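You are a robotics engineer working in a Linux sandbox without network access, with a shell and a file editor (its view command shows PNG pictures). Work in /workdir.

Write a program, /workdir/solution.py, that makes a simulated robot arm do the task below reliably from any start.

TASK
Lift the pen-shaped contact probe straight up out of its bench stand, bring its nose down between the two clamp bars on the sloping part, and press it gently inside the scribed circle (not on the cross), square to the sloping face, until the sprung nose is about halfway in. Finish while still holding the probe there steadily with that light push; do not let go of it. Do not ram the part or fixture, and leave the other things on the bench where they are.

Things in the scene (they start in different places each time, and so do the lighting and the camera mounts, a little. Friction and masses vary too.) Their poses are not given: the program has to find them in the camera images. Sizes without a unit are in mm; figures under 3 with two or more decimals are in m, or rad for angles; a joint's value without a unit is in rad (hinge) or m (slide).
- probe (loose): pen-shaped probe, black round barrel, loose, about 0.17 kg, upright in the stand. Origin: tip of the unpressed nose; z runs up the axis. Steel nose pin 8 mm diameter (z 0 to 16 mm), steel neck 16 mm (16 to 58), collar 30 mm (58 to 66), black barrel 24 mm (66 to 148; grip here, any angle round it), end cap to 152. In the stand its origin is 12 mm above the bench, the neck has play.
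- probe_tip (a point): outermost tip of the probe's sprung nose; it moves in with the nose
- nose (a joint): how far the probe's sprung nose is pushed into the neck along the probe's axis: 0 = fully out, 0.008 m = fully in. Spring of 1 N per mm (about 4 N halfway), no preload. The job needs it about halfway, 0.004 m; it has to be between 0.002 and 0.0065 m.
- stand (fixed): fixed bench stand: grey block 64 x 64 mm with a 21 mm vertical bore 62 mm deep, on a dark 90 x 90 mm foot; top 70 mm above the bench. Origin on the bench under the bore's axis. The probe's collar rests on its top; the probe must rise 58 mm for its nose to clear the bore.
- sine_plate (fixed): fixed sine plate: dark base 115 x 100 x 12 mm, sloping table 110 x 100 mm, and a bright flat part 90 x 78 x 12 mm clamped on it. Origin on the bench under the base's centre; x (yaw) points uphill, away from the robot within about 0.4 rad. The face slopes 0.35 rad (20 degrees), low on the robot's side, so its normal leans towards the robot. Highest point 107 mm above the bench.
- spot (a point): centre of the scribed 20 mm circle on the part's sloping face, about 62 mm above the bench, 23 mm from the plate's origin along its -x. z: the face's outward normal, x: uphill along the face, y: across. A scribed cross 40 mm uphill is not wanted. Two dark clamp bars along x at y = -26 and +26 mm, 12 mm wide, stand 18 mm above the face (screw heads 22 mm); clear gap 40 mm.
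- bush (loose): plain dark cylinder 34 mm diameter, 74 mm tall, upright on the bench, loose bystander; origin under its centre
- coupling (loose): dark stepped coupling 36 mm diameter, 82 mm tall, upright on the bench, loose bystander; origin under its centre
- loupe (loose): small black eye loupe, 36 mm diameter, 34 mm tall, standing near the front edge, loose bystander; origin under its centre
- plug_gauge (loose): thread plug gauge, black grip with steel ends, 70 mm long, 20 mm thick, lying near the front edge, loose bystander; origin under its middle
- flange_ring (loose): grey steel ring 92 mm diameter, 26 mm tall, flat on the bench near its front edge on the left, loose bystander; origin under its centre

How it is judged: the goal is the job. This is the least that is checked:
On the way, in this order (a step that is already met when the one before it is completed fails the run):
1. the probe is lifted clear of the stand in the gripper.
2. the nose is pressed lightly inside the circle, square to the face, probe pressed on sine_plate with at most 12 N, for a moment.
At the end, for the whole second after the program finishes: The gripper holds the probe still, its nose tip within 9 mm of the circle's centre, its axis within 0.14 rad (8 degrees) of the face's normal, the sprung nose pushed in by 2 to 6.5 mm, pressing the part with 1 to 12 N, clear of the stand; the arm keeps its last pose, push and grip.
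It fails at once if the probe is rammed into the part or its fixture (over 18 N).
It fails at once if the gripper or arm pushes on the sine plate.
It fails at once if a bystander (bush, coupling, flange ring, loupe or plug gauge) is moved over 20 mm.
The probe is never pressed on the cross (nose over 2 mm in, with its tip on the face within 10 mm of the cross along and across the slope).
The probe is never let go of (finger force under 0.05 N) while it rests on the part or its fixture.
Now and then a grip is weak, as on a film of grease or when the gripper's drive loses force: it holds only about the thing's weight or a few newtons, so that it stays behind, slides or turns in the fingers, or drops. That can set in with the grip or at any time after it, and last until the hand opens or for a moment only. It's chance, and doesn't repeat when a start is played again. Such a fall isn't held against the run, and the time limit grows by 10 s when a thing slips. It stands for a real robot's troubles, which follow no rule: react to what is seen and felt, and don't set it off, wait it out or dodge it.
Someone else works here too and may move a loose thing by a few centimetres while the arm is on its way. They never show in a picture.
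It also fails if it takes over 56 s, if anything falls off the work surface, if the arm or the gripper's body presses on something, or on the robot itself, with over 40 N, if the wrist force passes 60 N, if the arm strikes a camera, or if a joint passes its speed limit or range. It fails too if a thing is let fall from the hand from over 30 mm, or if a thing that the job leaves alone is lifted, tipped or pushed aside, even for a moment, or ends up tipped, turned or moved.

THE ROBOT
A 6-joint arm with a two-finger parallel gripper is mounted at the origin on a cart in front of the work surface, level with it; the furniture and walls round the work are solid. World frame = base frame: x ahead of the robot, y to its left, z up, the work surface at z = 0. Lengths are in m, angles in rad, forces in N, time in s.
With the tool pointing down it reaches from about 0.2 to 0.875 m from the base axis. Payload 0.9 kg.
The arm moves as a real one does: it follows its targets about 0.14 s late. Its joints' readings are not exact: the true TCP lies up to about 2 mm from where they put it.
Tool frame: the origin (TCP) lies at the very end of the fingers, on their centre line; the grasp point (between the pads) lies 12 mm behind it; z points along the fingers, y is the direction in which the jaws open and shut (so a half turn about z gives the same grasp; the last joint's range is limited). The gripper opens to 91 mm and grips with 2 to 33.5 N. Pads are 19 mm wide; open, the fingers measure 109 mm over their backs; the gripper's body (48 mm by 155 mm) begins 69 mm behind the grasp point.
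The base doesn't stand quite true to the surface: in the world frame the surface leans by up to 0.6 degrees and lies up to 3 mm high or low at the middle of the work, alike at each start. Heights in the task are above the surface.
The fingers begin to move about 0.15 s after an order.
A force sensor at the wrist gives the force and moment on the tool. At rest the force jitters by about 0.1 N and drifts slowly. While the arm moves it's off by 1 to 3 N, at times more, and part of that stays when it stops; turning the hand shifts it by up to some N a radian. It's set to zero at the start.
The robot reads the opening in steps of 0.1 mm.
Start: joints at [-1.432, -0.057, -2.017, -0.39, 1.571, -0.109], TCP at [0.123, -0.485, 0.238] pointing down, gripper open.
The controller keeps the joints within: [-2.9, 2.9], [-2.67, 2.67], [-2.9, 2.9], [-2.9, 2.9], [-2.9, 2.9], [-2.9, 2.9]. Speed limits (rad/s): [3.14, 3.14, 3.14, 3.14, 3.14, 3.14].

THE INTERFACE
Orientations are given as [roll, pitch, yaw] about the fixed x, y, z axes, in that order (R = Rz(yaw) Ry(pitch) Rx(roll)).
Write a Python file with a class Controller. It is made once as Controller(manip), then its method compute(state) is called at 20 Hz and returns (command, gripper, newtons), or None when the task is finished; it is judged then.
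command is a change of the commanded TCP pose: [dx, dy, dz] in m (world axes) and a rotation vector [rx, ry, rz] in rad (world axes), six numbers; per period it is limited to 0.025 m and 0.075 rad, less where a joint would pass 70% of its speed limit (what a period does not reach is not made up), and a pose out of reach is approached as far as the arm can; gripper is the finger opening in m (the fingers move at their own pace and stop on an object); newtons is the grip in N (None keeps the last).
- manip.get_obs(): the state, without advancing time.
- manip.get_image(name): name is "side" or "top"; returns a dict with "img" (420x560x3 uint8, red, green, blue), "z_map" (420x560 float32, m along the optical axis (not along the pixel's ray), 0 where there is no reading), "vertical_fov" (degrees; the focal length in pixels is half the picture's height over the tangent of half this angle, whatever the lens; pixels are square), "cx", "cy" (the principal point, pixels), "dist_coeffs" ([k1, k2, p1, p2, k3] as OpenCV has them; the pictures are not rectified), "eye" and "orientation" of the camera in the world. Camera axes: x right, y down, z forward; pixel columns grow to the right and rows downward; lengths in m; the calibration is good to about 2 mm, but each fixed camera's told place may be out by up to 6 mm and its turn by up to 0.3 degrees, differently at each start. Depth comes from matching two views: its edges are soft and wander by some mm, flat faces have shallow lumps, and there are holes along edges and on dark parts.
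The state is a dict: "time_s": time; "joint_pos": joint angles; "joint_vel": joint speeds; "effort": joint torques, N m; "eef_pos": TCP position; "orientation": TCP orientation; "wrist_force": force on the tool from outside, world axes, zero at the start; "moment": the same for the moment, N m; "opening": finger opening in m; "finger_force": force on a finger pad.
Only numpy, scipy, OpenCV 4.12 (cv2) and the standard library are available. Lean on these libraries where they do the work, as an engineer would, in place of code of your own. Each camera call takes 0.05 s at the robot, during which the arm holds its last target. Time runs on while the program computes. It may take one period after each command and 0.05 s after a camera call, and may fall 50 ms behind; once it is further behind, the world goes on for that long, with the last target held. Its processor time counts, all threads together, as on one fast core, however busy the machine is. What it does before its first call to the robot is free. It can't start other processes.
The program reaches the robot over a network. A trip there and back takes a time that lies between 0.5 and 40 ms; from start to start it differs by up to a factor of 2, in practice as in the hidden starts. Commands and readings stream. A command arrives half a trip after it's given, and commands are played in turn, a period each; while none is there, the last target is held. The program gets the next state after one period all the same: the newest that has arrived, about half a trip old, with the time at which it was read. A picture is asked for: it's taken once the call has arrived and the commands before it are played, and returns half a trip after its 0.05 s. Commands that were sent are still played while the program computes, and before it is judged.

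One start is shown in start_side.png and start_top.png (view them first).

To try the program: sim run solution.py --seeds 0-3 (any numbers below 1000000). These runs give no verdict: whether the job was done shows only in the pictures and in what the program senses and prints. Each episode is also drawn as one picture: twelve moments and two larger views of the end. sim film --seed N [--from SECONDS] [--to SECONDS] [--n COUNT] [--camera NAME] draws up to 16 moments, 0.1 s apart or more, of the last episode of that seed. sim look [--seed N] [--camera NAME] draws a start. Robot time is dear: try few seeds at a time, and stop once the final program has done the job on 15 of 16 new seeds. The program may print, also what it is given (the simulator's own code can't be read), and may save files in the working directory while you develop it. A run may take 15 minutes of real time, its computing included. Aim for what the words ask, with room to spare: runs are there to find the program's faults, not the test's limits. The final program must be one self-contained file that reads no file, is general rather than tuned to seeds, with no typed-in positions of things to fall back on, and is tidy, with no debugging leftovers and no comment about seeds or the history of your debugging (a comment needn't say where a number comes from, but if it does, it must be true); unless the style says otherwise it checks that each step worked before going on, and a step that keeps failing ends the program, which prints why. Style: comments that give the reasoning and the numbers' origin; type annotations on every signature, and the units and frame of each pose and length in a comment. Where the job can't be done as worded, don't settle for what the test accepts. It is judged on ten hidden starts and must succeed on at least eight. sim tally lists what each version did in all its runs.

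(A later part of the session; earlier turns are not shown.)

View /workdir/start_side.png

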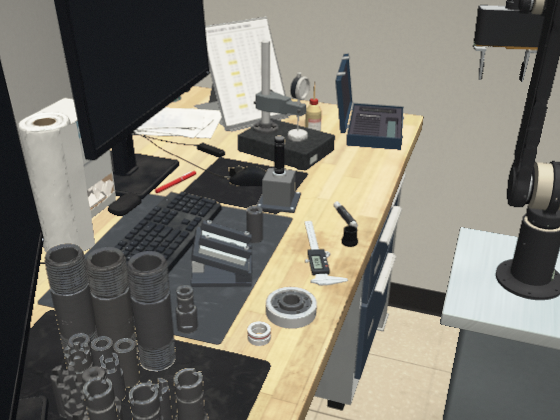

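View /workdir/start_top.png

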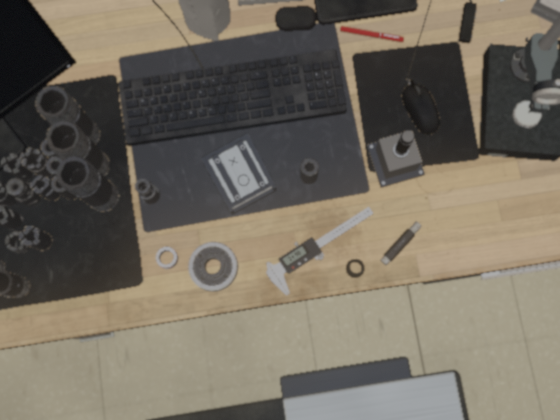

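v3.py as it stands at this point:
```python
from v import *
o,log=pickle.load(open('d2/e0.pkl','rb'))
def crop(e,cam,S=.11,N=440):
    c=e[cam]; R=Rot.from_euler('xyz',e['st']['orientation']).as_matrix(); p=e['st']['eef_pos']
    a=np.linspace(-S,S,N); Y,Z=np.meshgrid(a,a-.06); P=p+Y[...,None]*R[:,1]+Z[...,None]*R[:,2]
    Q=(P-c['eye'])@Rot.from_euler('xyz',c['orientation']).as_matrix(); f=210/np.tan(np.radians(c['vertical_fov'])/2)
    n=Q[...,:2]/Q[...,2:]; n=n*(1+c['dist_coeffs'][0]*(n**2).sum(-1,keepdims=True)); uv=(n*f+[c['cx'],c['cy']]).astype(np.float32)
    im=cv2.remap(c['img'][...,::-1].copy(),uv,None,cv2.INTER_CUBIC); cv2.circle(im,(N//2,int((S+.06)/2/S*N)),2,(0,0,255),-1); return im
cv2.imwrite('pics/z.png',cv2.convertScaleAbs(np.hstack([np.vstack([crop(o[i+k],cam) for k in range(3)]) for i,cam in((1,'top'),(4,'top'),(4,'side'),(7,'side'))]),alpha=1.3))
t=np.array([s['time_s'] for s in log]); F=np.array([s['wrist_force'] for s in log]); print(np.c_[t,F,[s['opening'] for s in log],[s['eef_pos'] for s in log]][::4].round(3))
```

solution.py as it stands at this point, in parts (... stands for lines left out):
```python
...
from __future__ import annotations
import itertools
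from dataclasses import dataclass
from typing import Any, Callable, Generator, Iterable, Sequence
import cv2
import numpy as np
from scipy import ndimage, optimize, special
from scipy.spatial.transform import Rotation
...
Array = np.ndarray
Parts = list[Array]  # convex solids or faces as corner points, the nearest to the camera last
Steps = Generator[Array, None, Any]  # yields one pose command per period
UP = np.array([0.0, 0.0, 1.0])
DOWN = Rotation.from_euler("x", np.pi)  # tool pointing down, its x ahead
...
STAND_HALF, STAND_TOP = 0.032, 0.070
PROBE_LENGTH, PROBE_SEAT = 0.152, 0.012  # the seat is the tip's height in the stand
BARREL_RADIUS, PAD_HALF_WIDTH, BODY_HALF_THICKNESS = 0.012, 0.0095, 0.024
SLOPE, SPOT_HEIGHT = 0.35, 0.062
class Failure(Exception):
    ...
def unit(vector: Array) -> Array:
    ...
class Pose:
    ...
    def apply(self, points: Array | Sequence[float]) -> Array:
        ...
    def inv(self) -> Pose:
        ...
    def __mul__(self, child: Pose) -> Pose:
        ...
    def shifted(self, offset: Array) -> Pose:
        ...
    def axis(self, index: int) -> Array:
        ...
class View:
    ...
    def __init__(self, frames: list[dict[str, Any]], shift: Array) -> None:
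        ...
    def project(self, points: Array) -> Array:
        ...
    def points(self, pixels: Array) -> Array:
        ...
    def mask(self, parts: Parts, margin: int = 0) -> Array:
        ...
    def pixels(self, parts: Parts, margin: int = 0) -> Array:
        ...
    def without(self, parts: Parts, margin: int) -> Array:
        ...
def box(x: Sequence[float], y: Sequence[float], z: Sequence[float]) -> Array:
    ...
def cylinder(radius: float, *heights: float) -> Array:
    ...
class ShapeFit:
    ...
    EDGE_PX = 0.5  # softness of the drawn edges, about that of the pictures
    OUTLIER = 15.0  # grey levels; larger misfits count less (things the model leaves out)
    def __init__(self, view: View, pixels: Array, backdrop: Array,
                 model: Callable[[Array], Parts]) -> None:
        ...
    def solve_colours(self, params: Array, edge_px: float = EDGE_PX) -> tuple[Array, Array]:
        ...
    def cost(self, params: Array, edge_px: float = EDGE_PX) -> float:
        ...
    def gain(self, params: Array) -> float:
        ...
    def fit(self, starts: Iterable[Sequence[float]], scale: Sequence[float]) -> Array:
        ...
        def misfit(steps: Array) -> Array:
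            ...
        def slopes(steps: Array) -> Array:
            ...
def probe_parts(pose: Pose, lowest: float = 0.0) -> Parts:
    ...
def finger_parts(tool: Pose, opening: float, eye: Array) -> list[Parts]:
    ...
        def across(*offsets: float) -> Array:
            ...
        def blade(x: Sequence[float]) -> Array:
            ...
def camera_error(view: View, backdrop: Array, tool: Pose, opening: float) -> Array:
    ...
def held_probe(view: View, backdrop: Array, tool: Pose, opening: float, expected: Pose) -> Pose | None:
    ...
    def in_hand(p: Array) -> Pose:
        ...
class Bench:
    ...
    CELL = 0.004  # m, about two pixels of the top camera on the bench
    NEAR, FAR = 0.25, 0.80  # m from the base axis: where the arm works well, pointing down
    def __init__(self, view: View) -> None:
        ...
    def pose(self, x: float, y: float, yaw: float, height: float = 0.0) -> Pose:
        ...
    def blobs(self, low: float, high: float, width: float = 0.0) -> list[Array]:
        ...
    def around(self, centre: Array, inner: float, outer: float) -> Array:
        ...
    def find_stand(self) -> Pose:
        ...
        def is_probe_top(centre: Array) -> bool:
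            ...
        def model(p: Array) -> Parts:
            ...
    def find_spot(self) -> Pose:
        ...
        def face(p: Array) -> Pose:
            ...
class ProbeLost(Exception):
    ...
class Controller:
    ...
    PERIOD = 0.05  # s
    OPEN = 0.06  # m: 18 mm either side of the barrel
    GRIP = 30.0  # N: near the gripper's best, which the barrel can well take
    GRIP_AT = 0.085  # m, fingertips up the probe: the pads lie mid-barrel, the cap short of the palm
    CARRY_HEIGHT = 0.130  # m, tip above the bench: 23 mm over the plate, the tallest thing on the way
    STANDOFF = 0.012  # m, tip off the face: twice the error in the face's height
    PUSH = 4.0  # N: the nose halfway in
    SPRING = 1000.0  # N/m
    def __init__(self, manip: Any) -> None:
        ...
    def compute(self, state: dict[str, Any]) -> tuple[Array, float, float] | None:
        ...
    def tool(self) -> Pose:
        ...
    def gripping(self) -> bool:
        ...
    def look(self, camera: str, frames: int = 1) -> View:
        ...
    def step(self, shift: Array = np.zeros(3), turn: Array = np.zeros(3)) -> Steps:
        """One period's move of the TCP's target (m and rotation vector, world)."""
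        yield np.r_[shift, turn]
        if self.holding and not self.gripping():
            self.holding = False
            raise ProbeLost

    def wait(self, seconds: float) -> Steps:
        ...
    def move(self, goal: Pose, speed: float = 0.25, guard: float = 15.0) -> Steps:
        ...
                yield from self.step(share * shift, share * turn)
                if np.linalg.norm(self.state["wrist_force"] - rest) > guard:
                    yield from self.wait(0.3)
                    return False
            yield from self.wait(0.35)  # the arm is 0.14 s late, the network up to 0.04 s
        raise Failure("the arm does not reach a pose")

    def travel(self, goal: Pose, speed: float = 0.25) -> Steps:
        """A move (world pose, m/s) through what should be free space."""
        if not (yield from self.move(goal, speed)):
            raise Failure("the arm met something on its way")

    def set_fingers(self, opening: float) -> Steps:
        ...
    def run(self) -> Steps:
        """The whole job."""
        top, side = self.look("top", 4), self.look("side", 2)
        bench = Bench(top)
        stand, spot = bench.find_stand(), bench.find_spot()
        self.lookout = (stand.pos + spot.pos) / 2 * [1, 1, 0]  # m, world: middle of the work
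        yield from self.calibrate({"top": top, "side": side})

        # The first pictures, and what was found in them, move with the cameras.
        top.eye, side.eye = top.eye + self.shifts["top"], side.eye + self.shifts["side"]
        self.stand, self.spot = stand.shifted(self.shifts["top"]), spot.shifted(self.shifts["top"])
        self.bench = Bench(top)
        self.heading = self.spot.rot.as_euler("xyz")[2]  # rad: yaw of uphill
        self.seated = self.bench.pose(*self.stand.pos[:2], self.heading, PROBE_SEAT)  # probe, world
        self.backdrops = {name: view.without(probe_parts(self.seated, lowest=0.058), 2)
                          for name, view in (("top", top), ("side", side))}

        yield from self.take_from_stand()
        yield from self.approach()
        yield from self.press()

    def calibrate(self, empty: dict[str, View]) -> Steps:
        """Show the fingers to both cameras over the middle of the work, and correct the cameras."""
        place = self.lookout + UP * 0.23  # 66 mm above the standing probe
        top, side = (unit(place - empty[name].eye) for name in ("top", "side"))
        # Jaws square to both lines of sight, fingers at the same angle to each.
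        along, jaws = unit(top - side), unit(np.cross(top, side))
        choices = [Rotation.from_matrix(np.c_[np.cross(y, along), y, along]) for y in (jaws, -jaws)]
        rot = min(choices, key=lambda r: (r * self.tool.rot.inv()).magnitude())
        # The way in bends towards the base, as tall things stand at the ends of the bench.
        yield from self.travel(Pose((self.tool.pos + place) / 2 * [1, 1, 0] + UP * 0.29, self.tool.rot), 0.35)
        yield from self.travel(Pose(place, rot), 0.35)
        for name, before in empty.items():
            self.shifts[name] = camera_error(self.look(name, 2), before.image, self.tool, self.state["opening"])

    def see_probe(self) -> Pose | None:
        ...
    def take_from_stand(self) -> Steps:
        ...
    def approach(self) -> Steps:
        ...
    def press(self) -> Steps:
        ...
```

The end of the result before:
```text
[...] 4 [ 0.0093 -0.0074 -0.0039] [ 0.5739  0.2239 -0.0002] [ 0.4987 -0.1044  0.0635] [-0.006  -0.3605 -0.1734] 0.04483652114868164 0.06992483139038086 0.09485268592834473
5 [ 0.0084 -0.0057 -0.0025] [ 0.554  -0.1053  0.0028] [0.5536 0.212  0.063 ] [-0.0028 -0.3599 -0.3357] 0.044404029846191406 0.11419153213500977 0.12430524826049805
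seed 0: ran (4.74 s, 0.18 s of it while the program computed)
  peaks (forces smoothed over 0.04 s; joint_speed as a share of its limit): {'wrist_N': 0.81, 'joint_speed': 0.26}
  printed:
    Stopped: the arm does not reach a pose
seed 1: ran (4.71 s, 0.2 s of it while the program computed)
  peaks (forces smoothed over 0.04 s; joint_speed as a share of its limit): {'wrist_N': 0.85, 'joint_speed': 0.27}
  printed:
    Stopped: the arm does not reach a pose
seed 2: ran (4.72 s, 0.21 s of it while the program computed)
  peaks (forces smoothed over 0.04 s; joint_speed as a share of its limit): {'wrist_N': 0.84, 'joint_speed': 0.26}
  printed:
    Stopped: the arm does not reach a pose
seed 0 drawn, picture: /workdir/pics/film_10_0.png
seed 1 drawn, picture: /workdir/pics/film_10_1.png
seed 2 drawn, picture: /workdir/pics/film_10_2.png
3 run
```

```bash
cd /workdir; cat > lg.py <<'E'
import pickle,sys,glob,numpy as np
np.set_printoptions(suppress=True,precision=2,linewidth=190,threshold=99999)
d=pickle.load(open(glob.glob(f'runs/{sys.argv[1]}*')[-1],'rb')); a,b,k=map(float,sys.argv[2:5])
print(np.array([[s['time_s'],*s['eef_pos']*1e3,*s['orientation']*57.3,*s['wrist_force'],s['opening']*1e3,s['finger_force']] for s in d['log'] if a<=s['time_s']<=b])[::int(k)])
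E
python3 lg.py '' 1.8 5 1
```

```text
[[   1.81  304.42 -240.24  283.88 -179.82    0.26  -75.52   -0.1     1.98    1.26   60.05    0.  ]
 [   1.86  311.4  -230.48  285.72 -179.83    0.26  -75.55    0.41    1.42    2.85   60.05    0.  ]
 [   1.91  317.05 -222.54  287.24 -179.84    0.26  -75.57    1.15    1.38    1.01   60.05    0.  ]
 [   1.96  321.34 -216.46  288.39 -179.84    0.27  -75.59    0.56    0.65   -0.13   60.05    0.  ]
 [   2.01  324.3  -212.24  289.21 -179.85    0.26  -75.61    0.6     0.43   -0.45   60.05    0.  ]
 [   2.06  326.09 -209.84  289.98 -179.89    0.21  -75.64   -0.29    0.57    0.04   60.05    0.  ]
 [   2.11  327.12 -208.64  290.63 -179.91    0.15  -75.67   -0.11    0.68   -0.29   60.05    0.  ]
 [   2.16  327.64 -208.2   291.17 -179.92    0.09  -75.71    0.3     0.22   -0.29   60.05    0.  ]
 [   2.21  327.82 -208.15  291.49 -179.93    0.05  -75.75    0.26    0.29   -0.21   60.05    0.  ]
 [   2.26  327.89 -208.24  291.74 -179.93    0.02  -75.78    0.19    0.3     0.14   60.05    0.  ]
 [   2.31  327.91 -208.39  291.83 -179.94    0.01  -75.8     0.22    0.22    0.15   60.05    0.  ]
 [   2.36  327.87 -208.62  291.87 -179.95    0.    -75.83    0.04    0.04    0.15   60.05    0.  ]
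 [   2.41  327.77 -208.88  291.85 -179.96    0.    -75.87    0.1    -0.04    0.04   60.05    0.  ]
 [   2.46  327.61 -209.23  291.82 -179.98    0.01  -75.92   -0.06    0.17   -0.07   60.05    0.  ]
 [   2.51  327.3  -209.7   291.76  179.98   -0.04  -75.96   -0.05    0.6     0.2    60.05    0.  ]
 [   2.56  326.87 -210.16  291.71  179.82   -0.14  -75.94   -0.2     0.31   -0.25   60.05    0.  ]
 [   2.61  327.21 -209.79  291.68  179.94   -0.05  -75.96   -0.15    0.46    0.27   60.05    0.  ]
 [   2.66  327.67 -209.23  291.63 -179.96    0.05  -75.95    0.13    0.06    0.52   60.05    0.  ]
 [   2.71  327.9  -208.76  291.39 -179.89    0.13  -75.93    0.08   -0.31    0.25   60.05    0.  ]
 [   2.76  327.99 -208.48  291.1  -179.87    0.17  -75.91   -0.2    -0.02    0.36   60.05    0.  ]
 [   2.81  327.96 -208.33  290.85 -179.89    0.18  -75.9    -0.02    0.14    0.2    60.05    0.  ]
 [   2.86  327.9  -208.27  290.62 -179.92    0.17  -75.88    0.04    0.29   -0.43   60.05    0.  ]
 [   2.91  327.82 -208.21  290.44 -179.95    0.17  -75.87   -0.14   -0.12   -0.04   60.05    0.  ]
 [   2.96  327.9  -208.02  290.31 -179.93    0.2   -75.86   -0.45    0.04    0.1    60.05    0.  ]
 [   3.01  327.97 -207.84  290.17 -179.91    0.23  -75.85   -0.24    0.14    0.01   60.05    0.  ]
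 [   3.06  328.05 -207.59  289.93 -179.88    0.27  -75.84    0.08   -0.21   -0.03   60.05    0.  ]
 [   3.11  328.07 -207.31  289.62 -179.85    0.33  -75.84    0.08   -0.05   -0.14   60.05    0.  ]
 [   3.16  328.11 -207.09  289.34 -179.82    0.37  -75.84    0.19   -0.05   -0.09   60.05    0.  ]
 [   3.21  328.13 -206.95  289.2  -179.81    0.4   -75.84    0.37    0.08   -0.5    60.05    0.  ]
 [   3.26  328.17 -206.89  289.14 -179.8     0.41  -75.84    0.25    0.14    0.05   60.05    0.  ]
 [   3.31  328.18 -206.84  289.1  -179.79    0.42  -75.84    0.04    0.3    -0.15   60.05    0.  ]
 [   3.36  328.2  -206.81  289.09 -179.78    0.42  -75.84   -0.19    0.23   -0.06   60.05    0.  ]
 [   3.41  328.21 -206.8   289.09 -179.78    0.42  -75.84    0.17   -0.      0.14   60.05    0.  ]]
```

```bash
cd /workdir; python3 - <<'E'
import pickle,numpy as np
np.set_printoptions(suppress=True,precision=2,linewidth=190,threshold=99999)
o,log=pickle.load(open('d2/e0.pkl','rb'))
for a,b in((0,.4),(4.1,5.4),(16.7,18)):
  print(np.array([[s['time_s'],*s['eef_pos']*1e3,*s['orientation']*57.3,*s['joint_pos']*1e3] for s in log if a<=s['time_s']<=b])[::2])
E
```

```text
[[    0.     122.42  -483.29   236.75  -179.81     0.28   -75.88 -1433.53   -57.11 -2019.97  -386.86  1573.71  -109.21]
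 [    0.2    122.42  -483.28   236.76  -179.81     0.28   -75.89 -1433.53   -57.14 -2019.99  -386.83  1573.71  -109.15]
 [    0.3    122.26  -483.18   237.35  -179.98     0.23   -75.82 -1432.62   -58.41 -2020.07  -386.84  1570.98  -109.48]
 [    0.4    124.15  -481.47   239.3    179.83     0.05   -75.35 -1426.84   -64.72 -2022.1   -386.05  1567.56  -111.83]]
[[    4.1    517.9     47.78   252.4   -179.62   -65.58    -0.5    -20.41   362.68 -2492.41 -2428.81  1588.35    -4.83]
 [    4.2    519.22    49.01   252.08   180.     -65.99    -0.04   -16.68   373.38 -2487.34 -2441.52  1585.23    -6.51]
 [    4.3    519.82    48.85   251.99   179.82   -66.14     0.09   -16.37   377.32 -2485.29 -2446.04  1583.84    -7.24]
 [    4.4    520.15    47.4    251.96   179.68   -66.18     0.01   -18.36   378.51 -2484.55 -2447.24  1581.93    -7.48]
 [    4.5    520.2     46.72   251.87   179.44   -66.18     0.04   -18.03   379.   -2484.33 -2447.57  1578.07    -7.59]
 [    4.6    520.24    47.28   251.83   179.51   -66.18     0.09   -17.51   379.18 -2484.18 -2447.58  1579.38    -7.68]
 [    4.7    520.24    47.74   251.76   179.55   -66.17     0.12   -17.03   379.32 -2484.15 -2447.51  1580.36    -7.76]
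 [    4.8    520.24    48.08   251.76   179.58   -66.17     0.15   -16.64   379.37 -2484.09 -2447.54  1581.      -7.81]
 [    4.9    520.23    48.31   251.74   179.61   -66.17     0.17   -16.37   379.39 -2484.08 -2447.51  1581.37    -7.81]
 [    5.     520.22    48.44   251.75   179.62   -66.17     0.19   -16.25   379.4  -2484.08 -2447.55  1581.69    -7.88]
 [    5.1    520.22    48.52   251.75   179.63   -66.18     0.18   -16.15   379.43 -2484.07 -2447.58  1581.85    -7.82]
 [    5.2    520.23    48.56   251.75   179.63   -66.18     0.2    -16.14   379.42 -2484.06 -2447.56  1581.99    -7.91]
 [    5.3    520.21    48.58   251.75   179.63   -66.18     0.2    -16.12   379.41 -2484.1  -2447.58  1582.06    -7.9 ]
 [    5.4    520.21    48.58   251.73   179.64   -66.17     0.19   -16.13   379.41 -2484.1  -2447.54  1582.06    -7.88]]
[[   16.72   516.64    51.34   251.92  -179.71    -4.28   -82.25    25.     -22.69 -1955.34  -375.42  1497.19  1459.74]
 [   16.82   518.39    50.47   251.97  -179.85    -5.55   -82.28    32.68   -17.01 -1950.43  -375.42  1474.68  1467.96]
 [   16.92   519.51    49.79   251.99  -179.94    -6.32   -82.33    36.97   -13.34 -1947.28  -375.21  1461.12  1473.01]
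 [   17.02   519.99    49.24   251.86   180.01    -6.7    -82.36    38.73   -11.36 -1945.71  -374.58  1454.31  1475.51]
 [   17.12   520.21    48.54   251.83   179.97    -6.86   -82.42    38.5    -10.63 -1945.07  -374.24  1451.58  1476.33]
 [   17.22   520.34    47.38   251.77   179.95    -6.91   -82.54    36.68   -10.37 -1944.92  -374.05  1450.57  1476.55]
 [   17.32   520.32    47.6    251.76   179.94    -6.94   -82.5     37.32   -10.27 -1944.84  -373.95  1450.07  1476.55]
 [   17.42   520.29    47.86   251.73   179.94    -6.94   -82.47    37.81   -10.21 -1944.82  -373.88  1450.11  1476.57]
 [   17.52   520.27    48.16   251.73   179.94    -6.94   -82.44    38.38   -10.2  -1944.79  -373.86  1450.09  1476.56]
 [   17.62   520.25    48.37   251.75   179.94    -6.94   -82.41    38.79   -10.21 -1944.76  -373.82  1450.11  1476.55]
 [   17.72   520.24    48.51   251.74   179.94    -6.94   -82.4     39.06   -10.18 -1944.75  -373.83  1450.09  1476.51]
 [   17.82   520.24    48.58   251.74   179.94    -6.94   -82.39    39.22   -10.18 -1944.75  -373.83  1450.06  1476.57]
 [   17.92   520.22    48.62   251.74   179.94    -6.94   -82.39    39.27   -10.22 -1944.79  -373.84  1450.09  1476.57]]
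```

```bash
cd /workdir; python3 - <<'E'
s=open('p3.py').read()
s=s.replace('''        yield np.r_[shift, turn]
''','''        self.target = Pose(self.target.pos + shift, Rotation.from_rotvec(turn) * self.target.rot)
        yield np.r_[shift, turn]
''')
a=s.index("    def move("); b=s.index("    def travel(")
s=s[:a]+'''    def settle(self) -> Steps:
        """Wait until the arm has crept onto its target, and take that pose as the target."""
        for _ in range(8):
            before = self.tool.pos
            yield from self.wait(0.25)
            if np.linalg.norm(self.tool.pos - before) < 0.0002:
                break
        self.target = self.tool

    def move(self, goal: Pose, speed: float, guard: float) -> Steps:
        """Go straight from rest to a world pose at up to speed (m/s), and check the arrival.

        Returns False, having stopped short, if the wrist force changes by guard (N).
        """
        rest = np.array(self.state["wrist_force"])
        for _ in range(3):
            shift, turn = goal.pos - self.target.pos, (goal.rot * self.target.rot.inv()).as_rotvec()
            # 1 rad/s at the tool keeps the wrist's joints below 70 % of their limit.
            cruise = max(np.linalg.norm(shift) / speed, np.linalg.norm(turn) / 1.0, 0.1)
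            periods = int(np.ceil(cruise / self.PERIOD))
            profile = np.convolve(np.ones(periods), np.hanning(min(12, periods) + 2)[1:-1])  # eased
            for share in profile / profile.sum():
                yield from self.step(share * shift, share * turn)
                if np.linalg.norm(self.state["wrist_force"] - rest) > guard:
                    yield from self.wait(0.3)
                    return False
            yield from self.wait(0.3)  # the arm is 0.14 s late, the network up to 0.04 s
            error = goal.inv() * self.tool
            if np.linalg.norm(error.pos) < 0.005 and error.rot.magnitude() < 0.02:
                return True
            yield from self.settle()  # a speed limit has cut the move short: make up the rest
        raise Failure("the arm does not reach a pose")

'''+s[b:]
s=s.replace("self.move(goal, speed))","self.move(goal, speed, guard=15.0))")
s=s.replace('''        top, side = self.look("top", 4)''','''        self.target = self.tool  # the commanded TCP pose, world
        top, side = self.look("top", 4)''')
s=s.replace('''rot), 0.35)
        for name''','''rot), 0.35)
        yield from self.settle()
        for name''')
open('p3.py','w').write(s)
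E
cat > mk.sh <<'E'
cat p1.py p2.py p3.py > solution.py; cat solution.py dev.py > devsol.py
E
cat > sv.py <<'E'
import pickle,sys,glob,numpy as np,cv2
rows=[]
for k in sys.argv[1:]:
    d=pickle.load(open(glob.glob(f'runs/{k}*')[-1],'rb')); row=[]
    for px,seen,r in d['sees'][:8]:
        px=px.astype(int); lo=px.min(0); n=(px.max(0)-lo+1).max(); out=[]
        for a in(seen,seen-r):
            im=np.zeros((n,n,3),np.uint8); im[px[:,1]-lo[1],px[:,0]-lo[0]]=np.clip(a*1.3,0,255)[:,::-1]; out.append(cv2.resize(im,(240,240),interpolation=cv2.INTER_NEAREST))
        row.append(np.vstack(out))
    rows.append(np.hstack(row))
w=max(r.shape[1] for r in rows)
cv2.imwrite('pics/z.png',np.vstack([np.pad(r,((0,0),(0,w-r.shape[1]),(0,0))) for r in rows]))
E
rm runs/*; sh mk.sh; sim run devsol.py --seeds 0-2; python3 sv.py $(ls runs | sed s/.pkl//)
```

View /workdir/pics/z.png

```text
seed 0: ran (23.34 s, 0.97 s of it while the program computed)
  peaks (forces smoothed over 0.04 s; joint_speed as a share of its limit): {'wrist_N': 2.83, 'joint_speed': 0.27}
  printed:
     t=4.6 cal {'top': array([-2.8 ,  0.69, -0.87]), 'side': array([ 1.85, -3.15,  8.75])} [0.81, 0.67] [-0.3   0.22 -1.8  -0.    2.43  0.68]
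     t=11.5 see [ 0.76 -1.29 -0.26] gain 0.48 cpu 0.24 open 23.4 ff 30.0 [-1.11 -0.12 -1.86]
     t=14.0 see [1.53 0.12 0.1 ] gain 0.59 cpu 0.24 open 23.4 ff 30.0 [-1.09 -0.14 -1.43]
     t=17.1 see [ 1.61  0.87 -0.7 ] gain 0.62 cpu 0.22 open 23.4 ff 30.0 [-0.79 -0.22 -1.68]
     t=21.8 see [ 1.71  0.72 -1.07] gain 0.66 cpu 0.20 open 23.4 ff 30.0 [-2.04  0.55  2.06]
     end 16177_1317_5 tip in face [-0.36  1.01 -4.52] F [-1.24 -0.27  2.67] spot [541.96 191.36  63.65] bench z 2.558134916273133
seed 1: ran (23.87 s, 1.1 s of it while the program computed)
  peaks (forces smoothed over 0.04 s; joint_speed as a share of its limit): {'wrist_N': 2.69, 'joint_speed': 0.29}
  printed:
     t=4.5 cal {'top': array([ 4.79, -5.59,  1.58]), 'side': array([ 2.75,  1.4 , -1.01])} [0.75, 0.65] [-0.31  0.15 -1.89 -0.01  2.45  0.7 ]
     t=11.9 see [-0.28 -0.3   0.31] gain 0.50 cpu 0.28 open 23.4 ff 30.0 [ 0.    0.92 -1.6 ]
     t=15.0 see [-0.79 -0.73 -0.84] gain 0.78 cpu 0.24 open 23.4 ff 30.0 [-0.06  1.01 -1.54]
     t=18.1 see [-0.91 -0.62 -0.71] gain 0.65 cpu 0.27 open 23.4 ff 30.0 [ 0.01  1.25 -1.09]
     t=22.3 see [-0.68 -0.61 -1.02] gain 0.67 cpu 0.25 open 23.4 ff 30.0 [-1.2   0.42  2.66]
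     end 16177_1320_75 tip in face [ 0.26  0.54 -1.73] F [0.01 0.8  2.84] spot [ 518.76 -112.31   62.74] bench z 0.21829183185455553
seed 2: ran (23.45 s, 1.23 s of it while the program computed)
  peaks (forces smoothed over 0.04 s; joint_speed as a share of its limit): {'wrist_N': 2.63, 'joint_speed': 0.29}
  printed:
     t=4.5 cal {'top': array([-3.9 , -0.8 , -1.07]), 'side': array([-5.09, -1.85,  0.24])} [0.78, 0.64] [-0.32  0.17 -1.86 -0.    2.45  0.68]
     t=11.4 see [  3.31 -12.16   0.46] gain 0.46 cpu 0.23 open 23.4 ff 30.0 [ 0.03  0.56 -1.61]
     t=14.1 see [ -0.83 -11.22   1.82] gain 0.44 cpu 0.35 open 23.4 ff 30.0 [ 0.28  0.08 -1.56]
     t=17.3 see [ -0.15 -13.51  -1.66] gain 0.52 cpu 0.26 open 23.4 ff 30.0 [-0.22  0.23 -1.68]
     t=21.8 see [  0.4  -13.65  -2.42] gain 0.53 cpu 0.27 open 23.4 ff 30.0 [-1.26  0.4   2.07]
     end 16177_1318_21 tip in face [-0.33  0.98 -3.23] F [-0.51 -0.02  2.4 ] spot [518.02 192.52  66.76] bench z 5.536021227227069
seed 0 drawn, picture: /workdir/pics/film_13_0.png
seed 1 drawn, picture: /workdir/pics/film_13_1.png
seed 2 drawn, picture: /workdir/pics/film_13_2.png
3 run
```

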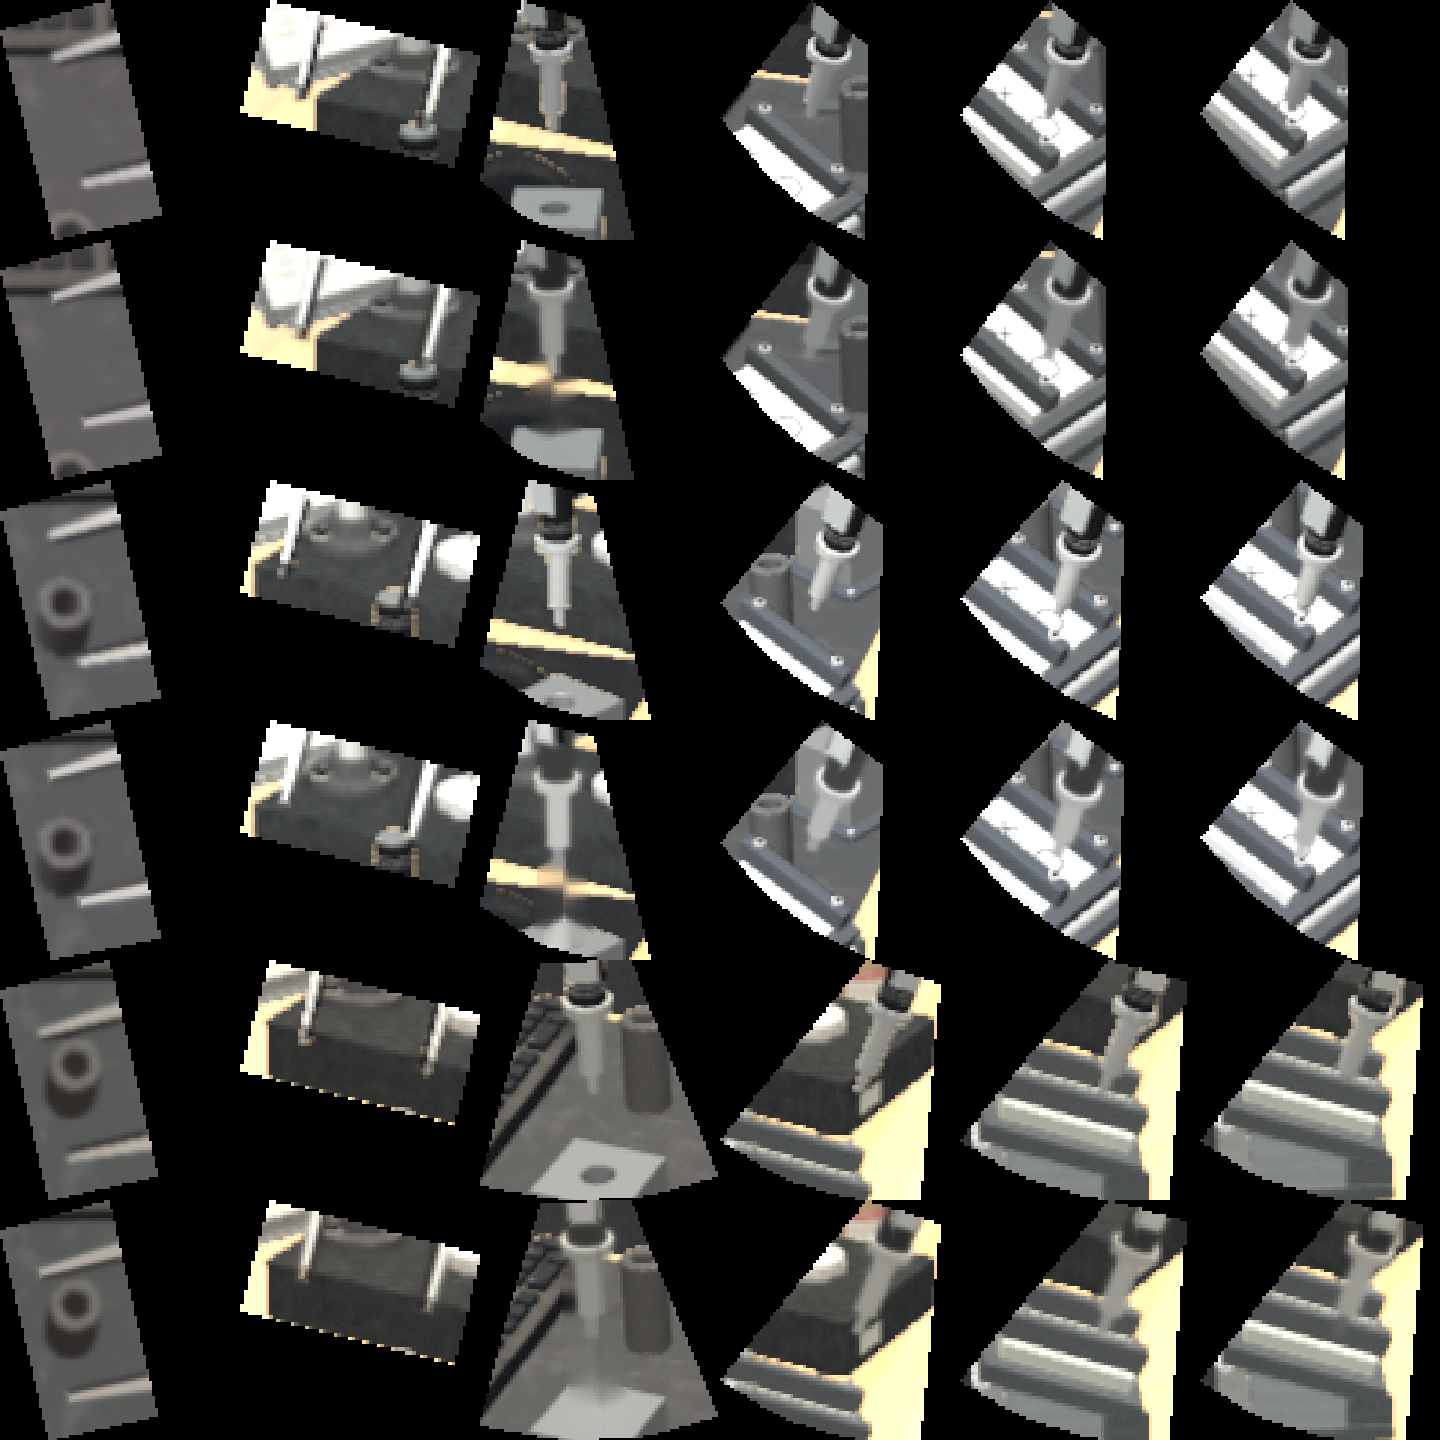

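```bash
cd /workdir; cat > t3.py <<'E'
from solution import *
import pickle,glob,sys
np.set_printoptions(suppress=True,precision=2,linewidth=150)
rows=[]
for fn in sorted(glob.glob('runs/*')):
    d=pickle.load(open(fn,'rb')); row=[]
    for i in (6,8,11,12):
        n,st,fr=d['imgs'][i]; v=View([fr],d['shifts'][n]); T=Pose(st['eef_pos'],Rotation.from_euler('xyz',st['orientation']))
        c=v.project(T.pos[None])[0].astype(int); r=32; S=7
        im=cv2.resize(cv2.convertScaleAbs(fr['img'][c[1]-r:c[1]+r,c[0]-r:c[0]+r,::-1],alpha=1.2),None,fx=S,fy=S,interpolation=cv2.INTER_CUBIC)
        parts=sum(finger_parts(T,st['opening'],v.eye),[])[2::3]+(probe_parts(T*Pose(*d['held']))[1:3] if i>9 else [])
        for p in parts: cv2.polylines(im,[cv2.convexHull(((v.project(p)-c+r+.5)*S).astype(np.int32))],True,(0,0,255))
        row.append(im)
        if i<9:
            ray=unit(T.pos-v.eye); near=-np.sign(T.axis(0)@ray)*.024
            P=T.inv().apply(v.points(v.pixels([T.apply(box([near],[-.055,.055],[-.135,-.1]))]))); print(fn,n,'body',np.nanmedian(near-P[:,0])/(T.axis(0)@ray)*1e3)
    rows.append(np.hstack(row))
cv2.imwrite('pics/z.png',np.vstack(rows))
E
python3 t3.py; python3 lg.py 16177_1318 9 23 3
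```

View /workdir/pics/z.png

```text
runs/16177_1317_5.pkl top body -1.4858764844329198
runs/16177_1317_5.pkl side body -2.3724073177465965
runs/16177_1318_21.pkl top body 1.0880753634261708
runs/16177_1318_21.pkl side body -5.027153467497835
runs/16177_1320_75.pkl top body -3.2147038296009662
runs/16177_1320_75.pkl side body -7.824859894975415
[[   9.03  559.26  -79.19  103.5   179.87   -0.59  -18.54   -0.16    0.22   -0.13   50.84    0.  ]
 [   9.18  559.24  -79.24  103.46  179.86   -0.59  -18.55    0.16    0.13   -0.04   29.19    0.  ]
 [   9.33  559.2   -79.44  103.45  179.83   -0.59  -18.56   -0.04   -0.01   -0.12   23.42   30.  ]
 [   9.48  559.19  -79.45  103.44  179.83   -0.59  -18.56   -0.09    0.18    0.07   23.42   30.  ]
 [   9.63  559.09  -79.4   103.43  179.83   -0.56  -18.59    0.81   -0.46    0.56   23.42   30.  ]
 [   9.78  557.02  -78.65  105.32  179.86   -0.16  -18.62   -0.12   -0.34   -2.69   23.42   30.  ]
 [   9.93  557.76  -78.89  116.87  179.86   -0.32  -18.6    -0.06   -0.79   -2.31   23.42   30.  ]
 [  10.08  558.68  -78.63  132.15  180.     -0.49  -18.58   -0.08   -0.07   -1.48   23.42   30.  ]
 [  10.23  558.77  -78.83  147.33  179.96   -0.56  -18.58   -0.67   -0.58   -1.45   23.42   30.  ]
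 [  10.38  558.65  -79.03  162.18  179.9    -0.57  -18.58   -0.49    0.5    -1.49   23.42   30.  ]
 [  10.53  558.5   -79.09  176.94  179.88   -0.58  -18.57    0.09    0.79   -2.44   23.42   30.  ]
 [  10.68  558.33  -79.08  191.66  179.87   -0.58  -18.58    0.2     0.63   -2.29   23.42   30.  ]
 [  10.83  558.27  -79.1   205.75  179.86   -0.6   -18.57   -0.36   -0.66   -1.27   23.42   30.  ]
 [  10.98  558.25  -78.95  216.11  179.86   -0.63  -18.56    0.27    0.54   -1.51   23.42   30.  ]
 [  11.13  558.09  -78.76  220.42  179.86   -0.6   -18.55   -0.03    0.27   -1.61   23.42   30.  ]
 [  11.28  557.96  -78.58  221.08  179.88   -0.55  -18.54   -0.13    0.42   -1.51   23.42   30.  ]
 [  11.43  557.98  -78.57  221.19  179.88   -0.55  -18.54    0.03    0.56   -1.61   23.42   30.  ]
 [  11.82  558.    -78.62  221.48  179.83   -0.59  -18.55    0.14   -0.06   -1.58   23.42   30.  ]
 [  11.97  557.73  -76.81  222.82  179.6    -0.98  -18.59    0.37    0.22   -0.79   23.42   30.  ]
 [  12.12  553.56  -63.94  221.86  179.74   -1.76  -18.61    0.68   -0.42   -2.77   23.42   30.  ]
 [  12.27  546.2   -40.87  220.9   179.78   -3.25  -18.57    1.19   -1.38   -1.32   23.42   30.  ]
 [  12.42  537.58  -12.89  220.22  179.94   -5.08  -18.53   -0.32    0.93   -0.88   23.42   30.  ]
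 [  12.57  528.63   16.05  219.52 -179.92   -6.97  -18.49    0.68    0.3    -2.46   23.42   30.  ]
 [  12.72  519.53   44.03  218.79 -179.92   -8.89  -18.5     0.97   -0.46   -0.68   23.42   30.  ]
 [  12.87  510.42   72.09  218.07 -179.92  -10.81  -18.5    -0.29    2.36   -0.65   23.42   30.  ]
 [  13.02  501.32  100.15  217.32 -179.92  -12.73  -18.5     0.09    0.38   -1.21   23.42   30.  ]
 [  13.17  492.23  128.21  216.61 -179.92  -14.65  -18.5     0.9     0.26   -1.33   23.42   30.  ]
 [  13.32  483.07  156.23  216.15 -179.9   -16.58  -18.5     0.77    1.35   -2.01   23.42   30.  ]
 [  13.47  474.15  183.62  216.42 -179.82  -18.48  -18.42    0.5     0.26   -0.92   23.42   30.  ]
 [  13.62  467.4   203.63  215.93 -179.82  -19.8   -18.26   -0.16   -0.35   -0.7    23.42   30.  ]
 [  13.77  465.04  211.03  215.15 -179.98  -20.46  -18.38   -0.15    0.59   -2.11   23.42   30.  ]
 [  13.92  464.95  211.76  214.59  179.94  -20.62  -18.5     0.19    0.32   -1.59   23.42   30.  ]
 [  14.07  465.37  210.93  214.33  179.9   -20.64  -18.61    0.28    0.08   -1.56   23.42   30.  ]
 [  14.55  465.32  211.12  214.21  179.86  -20.66  -18.58   -0.14    0.24   -1.87   23.42   30.  ]
 [  14.7   465.39  211.25  213.75  179.86  -20.67  -18.57    0.11    0.28   -1.35   23.42   30.  ]
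 [  14.85  465.85  211.48  211.96  179.86  -20.68  -18.52   -0.15    0.31   -1.85   23.42   30.  ]
 [  15.    466.94  211.24  208.56  179.85  -20.66  -18.49   -0.38    0.21   -1.46   23.42   30.  ]
 [  15.15  468.46  210.53  204.48  179.85  -20.65  -18.51   -0.12    0.53   -1.28   23.42   30.  ]
 [  15.3   470.05  209.81  200.37  179.85  -20.65  -18.53   -0.25    0.38   -1.34   23.42   30.  ]
 [  15.45  471.59  209.19  196.2   179.85  -20.65  -18.54    0.03    0.05   -1.1    23.42   30.  ]
 [  15.6   473.09  208.64  192.06  179.85  -20.65  -18.55   -0.56   -0.09   -1.37   23.42   30.  ]
 [  15.75  474.59  208.14  187.93  179.85  -20.65  -18.55   -0.24    0.58   -1.27   23.42   30.  ]
 [  15.9   476.07  207.63  183.77  179.85  -20.65  -18.55    0.35    0.77   -1.51   23.42   30.  ]
 [  16.05  477.54  207.16  179.62  179.86  -20.65  -18.55   -0.11    0.18   -1.43   23.42   30.  ]
 [  16.2   479.03  206.63  175.46  179.85  -20.65  -18.55   -0.06   -0.01   -1.73   23.42   30.  ]
 [  16.35  480.51  206.14  171.3   179.85  -20.65  -18.54    0.72    0.21   -1.09   23.53   19.38]
 [  16.5   481.97  205.62  167.11  179.85  -20.65  -18.55    0.25   -0.19   -1.68   23.42   30.  ]
 [  16.65  483.45  205.11  163.07  179.85  -20.65  -18.55   -0.02    0.07   -1.57   23.42   30.  ]
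 [  16.8   484.62  204.7   159.7   179.85  -20.64  -18.55   -0.41   -0.06   -1.72   23.42   30.  ]
 [  16.95  485.26  204.46  157.92  179.85  -20.65  -18.55    0.07    0.06   -1.67   23.42   30.  ]
 [  17.1   485.47  204.46  157.52  179.86  -20.66  -18.54   -0.02    0.31   -1.74   23.42   30.  ]
 [  17.25  485.51  204.47  157.51  179.86  -20.66  -18.55   -0.01    0.2    -1.73   23.42   30.  ]
 [  17.68  485.5   204.46  157.49  179.86  -20.66  -18.55   -0.17    0.18   -1.88   23.42   30.  ]
 [  17.83  485.45  204.46  157.43  179.86  -20.65  -18.54   -0.02    0.27   -1.74   23.42   30.  ]
 [  17.98  485.44  204.45  157.4   179.86  -20.65  -18.55   -0.16    0.21   -1.68   23.42   30.  ]
 [  18.13  485.45  204.45  157.44  179.86  -20.65  -18.54   -0.12    0.22   -1.72   23.42   30.  ]
 [  18.28  485.64  204.4   156.99  179.86  -20.66  -18.55   -0.04    0.36   -1.47   23.42   30.  ]
 [  18.43  485.91  204.27  156.14  179.85  -20.65  -18.55    0.02    0.36   -1.34   23.42   30.  ]
 [  18.58  486.21  204.18  155.3   179.85  -20.65  -18.54   -0.11    0.41   -1.57   23.42   30.  ]
 [  18.73  486.52  204.07  154.47  179.85  -20.65  -18.54    0.2     0.38   -1.68   23.42   30.  ]
 [  18.88  486.83  203.98  153.64  179.86  -20.65  -18.55    0.1     0.24   -1.84   23.42   30.  ]
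 [  19.03  487.13  203.86  152.77  179.85  -20.65  -18.55   -0.18    0.39   -1.63   23.42   30.  ]
 [  19.18  487.43  203.78  151.95  179.86  -20.65  -18.55   -0.14    0.35   -1.66   23.42   30.  ]
 [  19.33  487.73  203.67  151.11  179.86  -20.65  -18.55   -0.06    0.22   -1.63   23.42   30.  ]
 [  19.48  488.01  203.56  150.23  179.85  -20.65  -18.55   -0.24    0.36   -1.8    23.42   30.  ]
 [  19.63  488.32  203.47  149.42  179.86  -20.65  -18.54    0.1    -0.     -1.62   23.42   30.  ]
 [  19.78  488.63  203.36  148.57  179.85  -20.65  -18.55   -0.21    0.12   -1.55   23.42   30.  ]
 [  19.93  488.94  203.27  147.74  179.85  -20.65  -18.55   -0.09    0.1    -1.84   23.42   30.  ]
 [  20.08  489.25  203.16  146.93  179.86  -20.66  -18.55   -0.25    0.29   -1.37   23.42   30.  ]
 [  20.23  489.63  203.11  146.28  179.87  -20.68  -18.55   -0.27    0.61   -0.9    23.42   30.  ]
 [  20.38  489.98  203.12  145.6   179.87  -20.7   -18.52   -1.04   -0.02   -0.23   23.42   30.  ]
 [  20.53  490.18  203.21  145.08  179.85  -20.71  -18.44   -0.96    0.12    0.17   23.42   30.  ]
 [  20.68  490.17  203.23  144.89  179.86  -20.7   -18.46   -0.94    0.11    0.48   23.42   30.  ]
 [  20.83  490.13  203.22  144.81  179.87  -20.69  -18.49   -0.97   -0.02    0.47   23.42   30.  ]
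 [  20.98  490.11  203.24  144.74  179.87  -20.68  -18.5    -0.84   -0.16    0.58   23.42   30.  ]
 [  21.13  490.17  203.23  144.46  179.87  -20.68  -18.5    -1.24   -0.2     1.02   23.42   30.  ]
 [  21.28  490.52  203.1   143.74  179.89  -20.69  -18.54   -1.54    0.26    1.6    23.42   30.  ]
 [  21.43  490.71  203.    143.32  179.9   -20.68  -18.55   -1.5     0.18    1.94   23.42   30.  ]
 [  21.58  490.78  202.97  143.27  179.9   -20.68  -18.55   -1.76    0.26    2.06   23.42   30.  ]
 [  21.73  490.72  202.89  143.14  179.89  -20.67  -18.55   -1.37    0.58    2.15   23.42   30.  ]]
```

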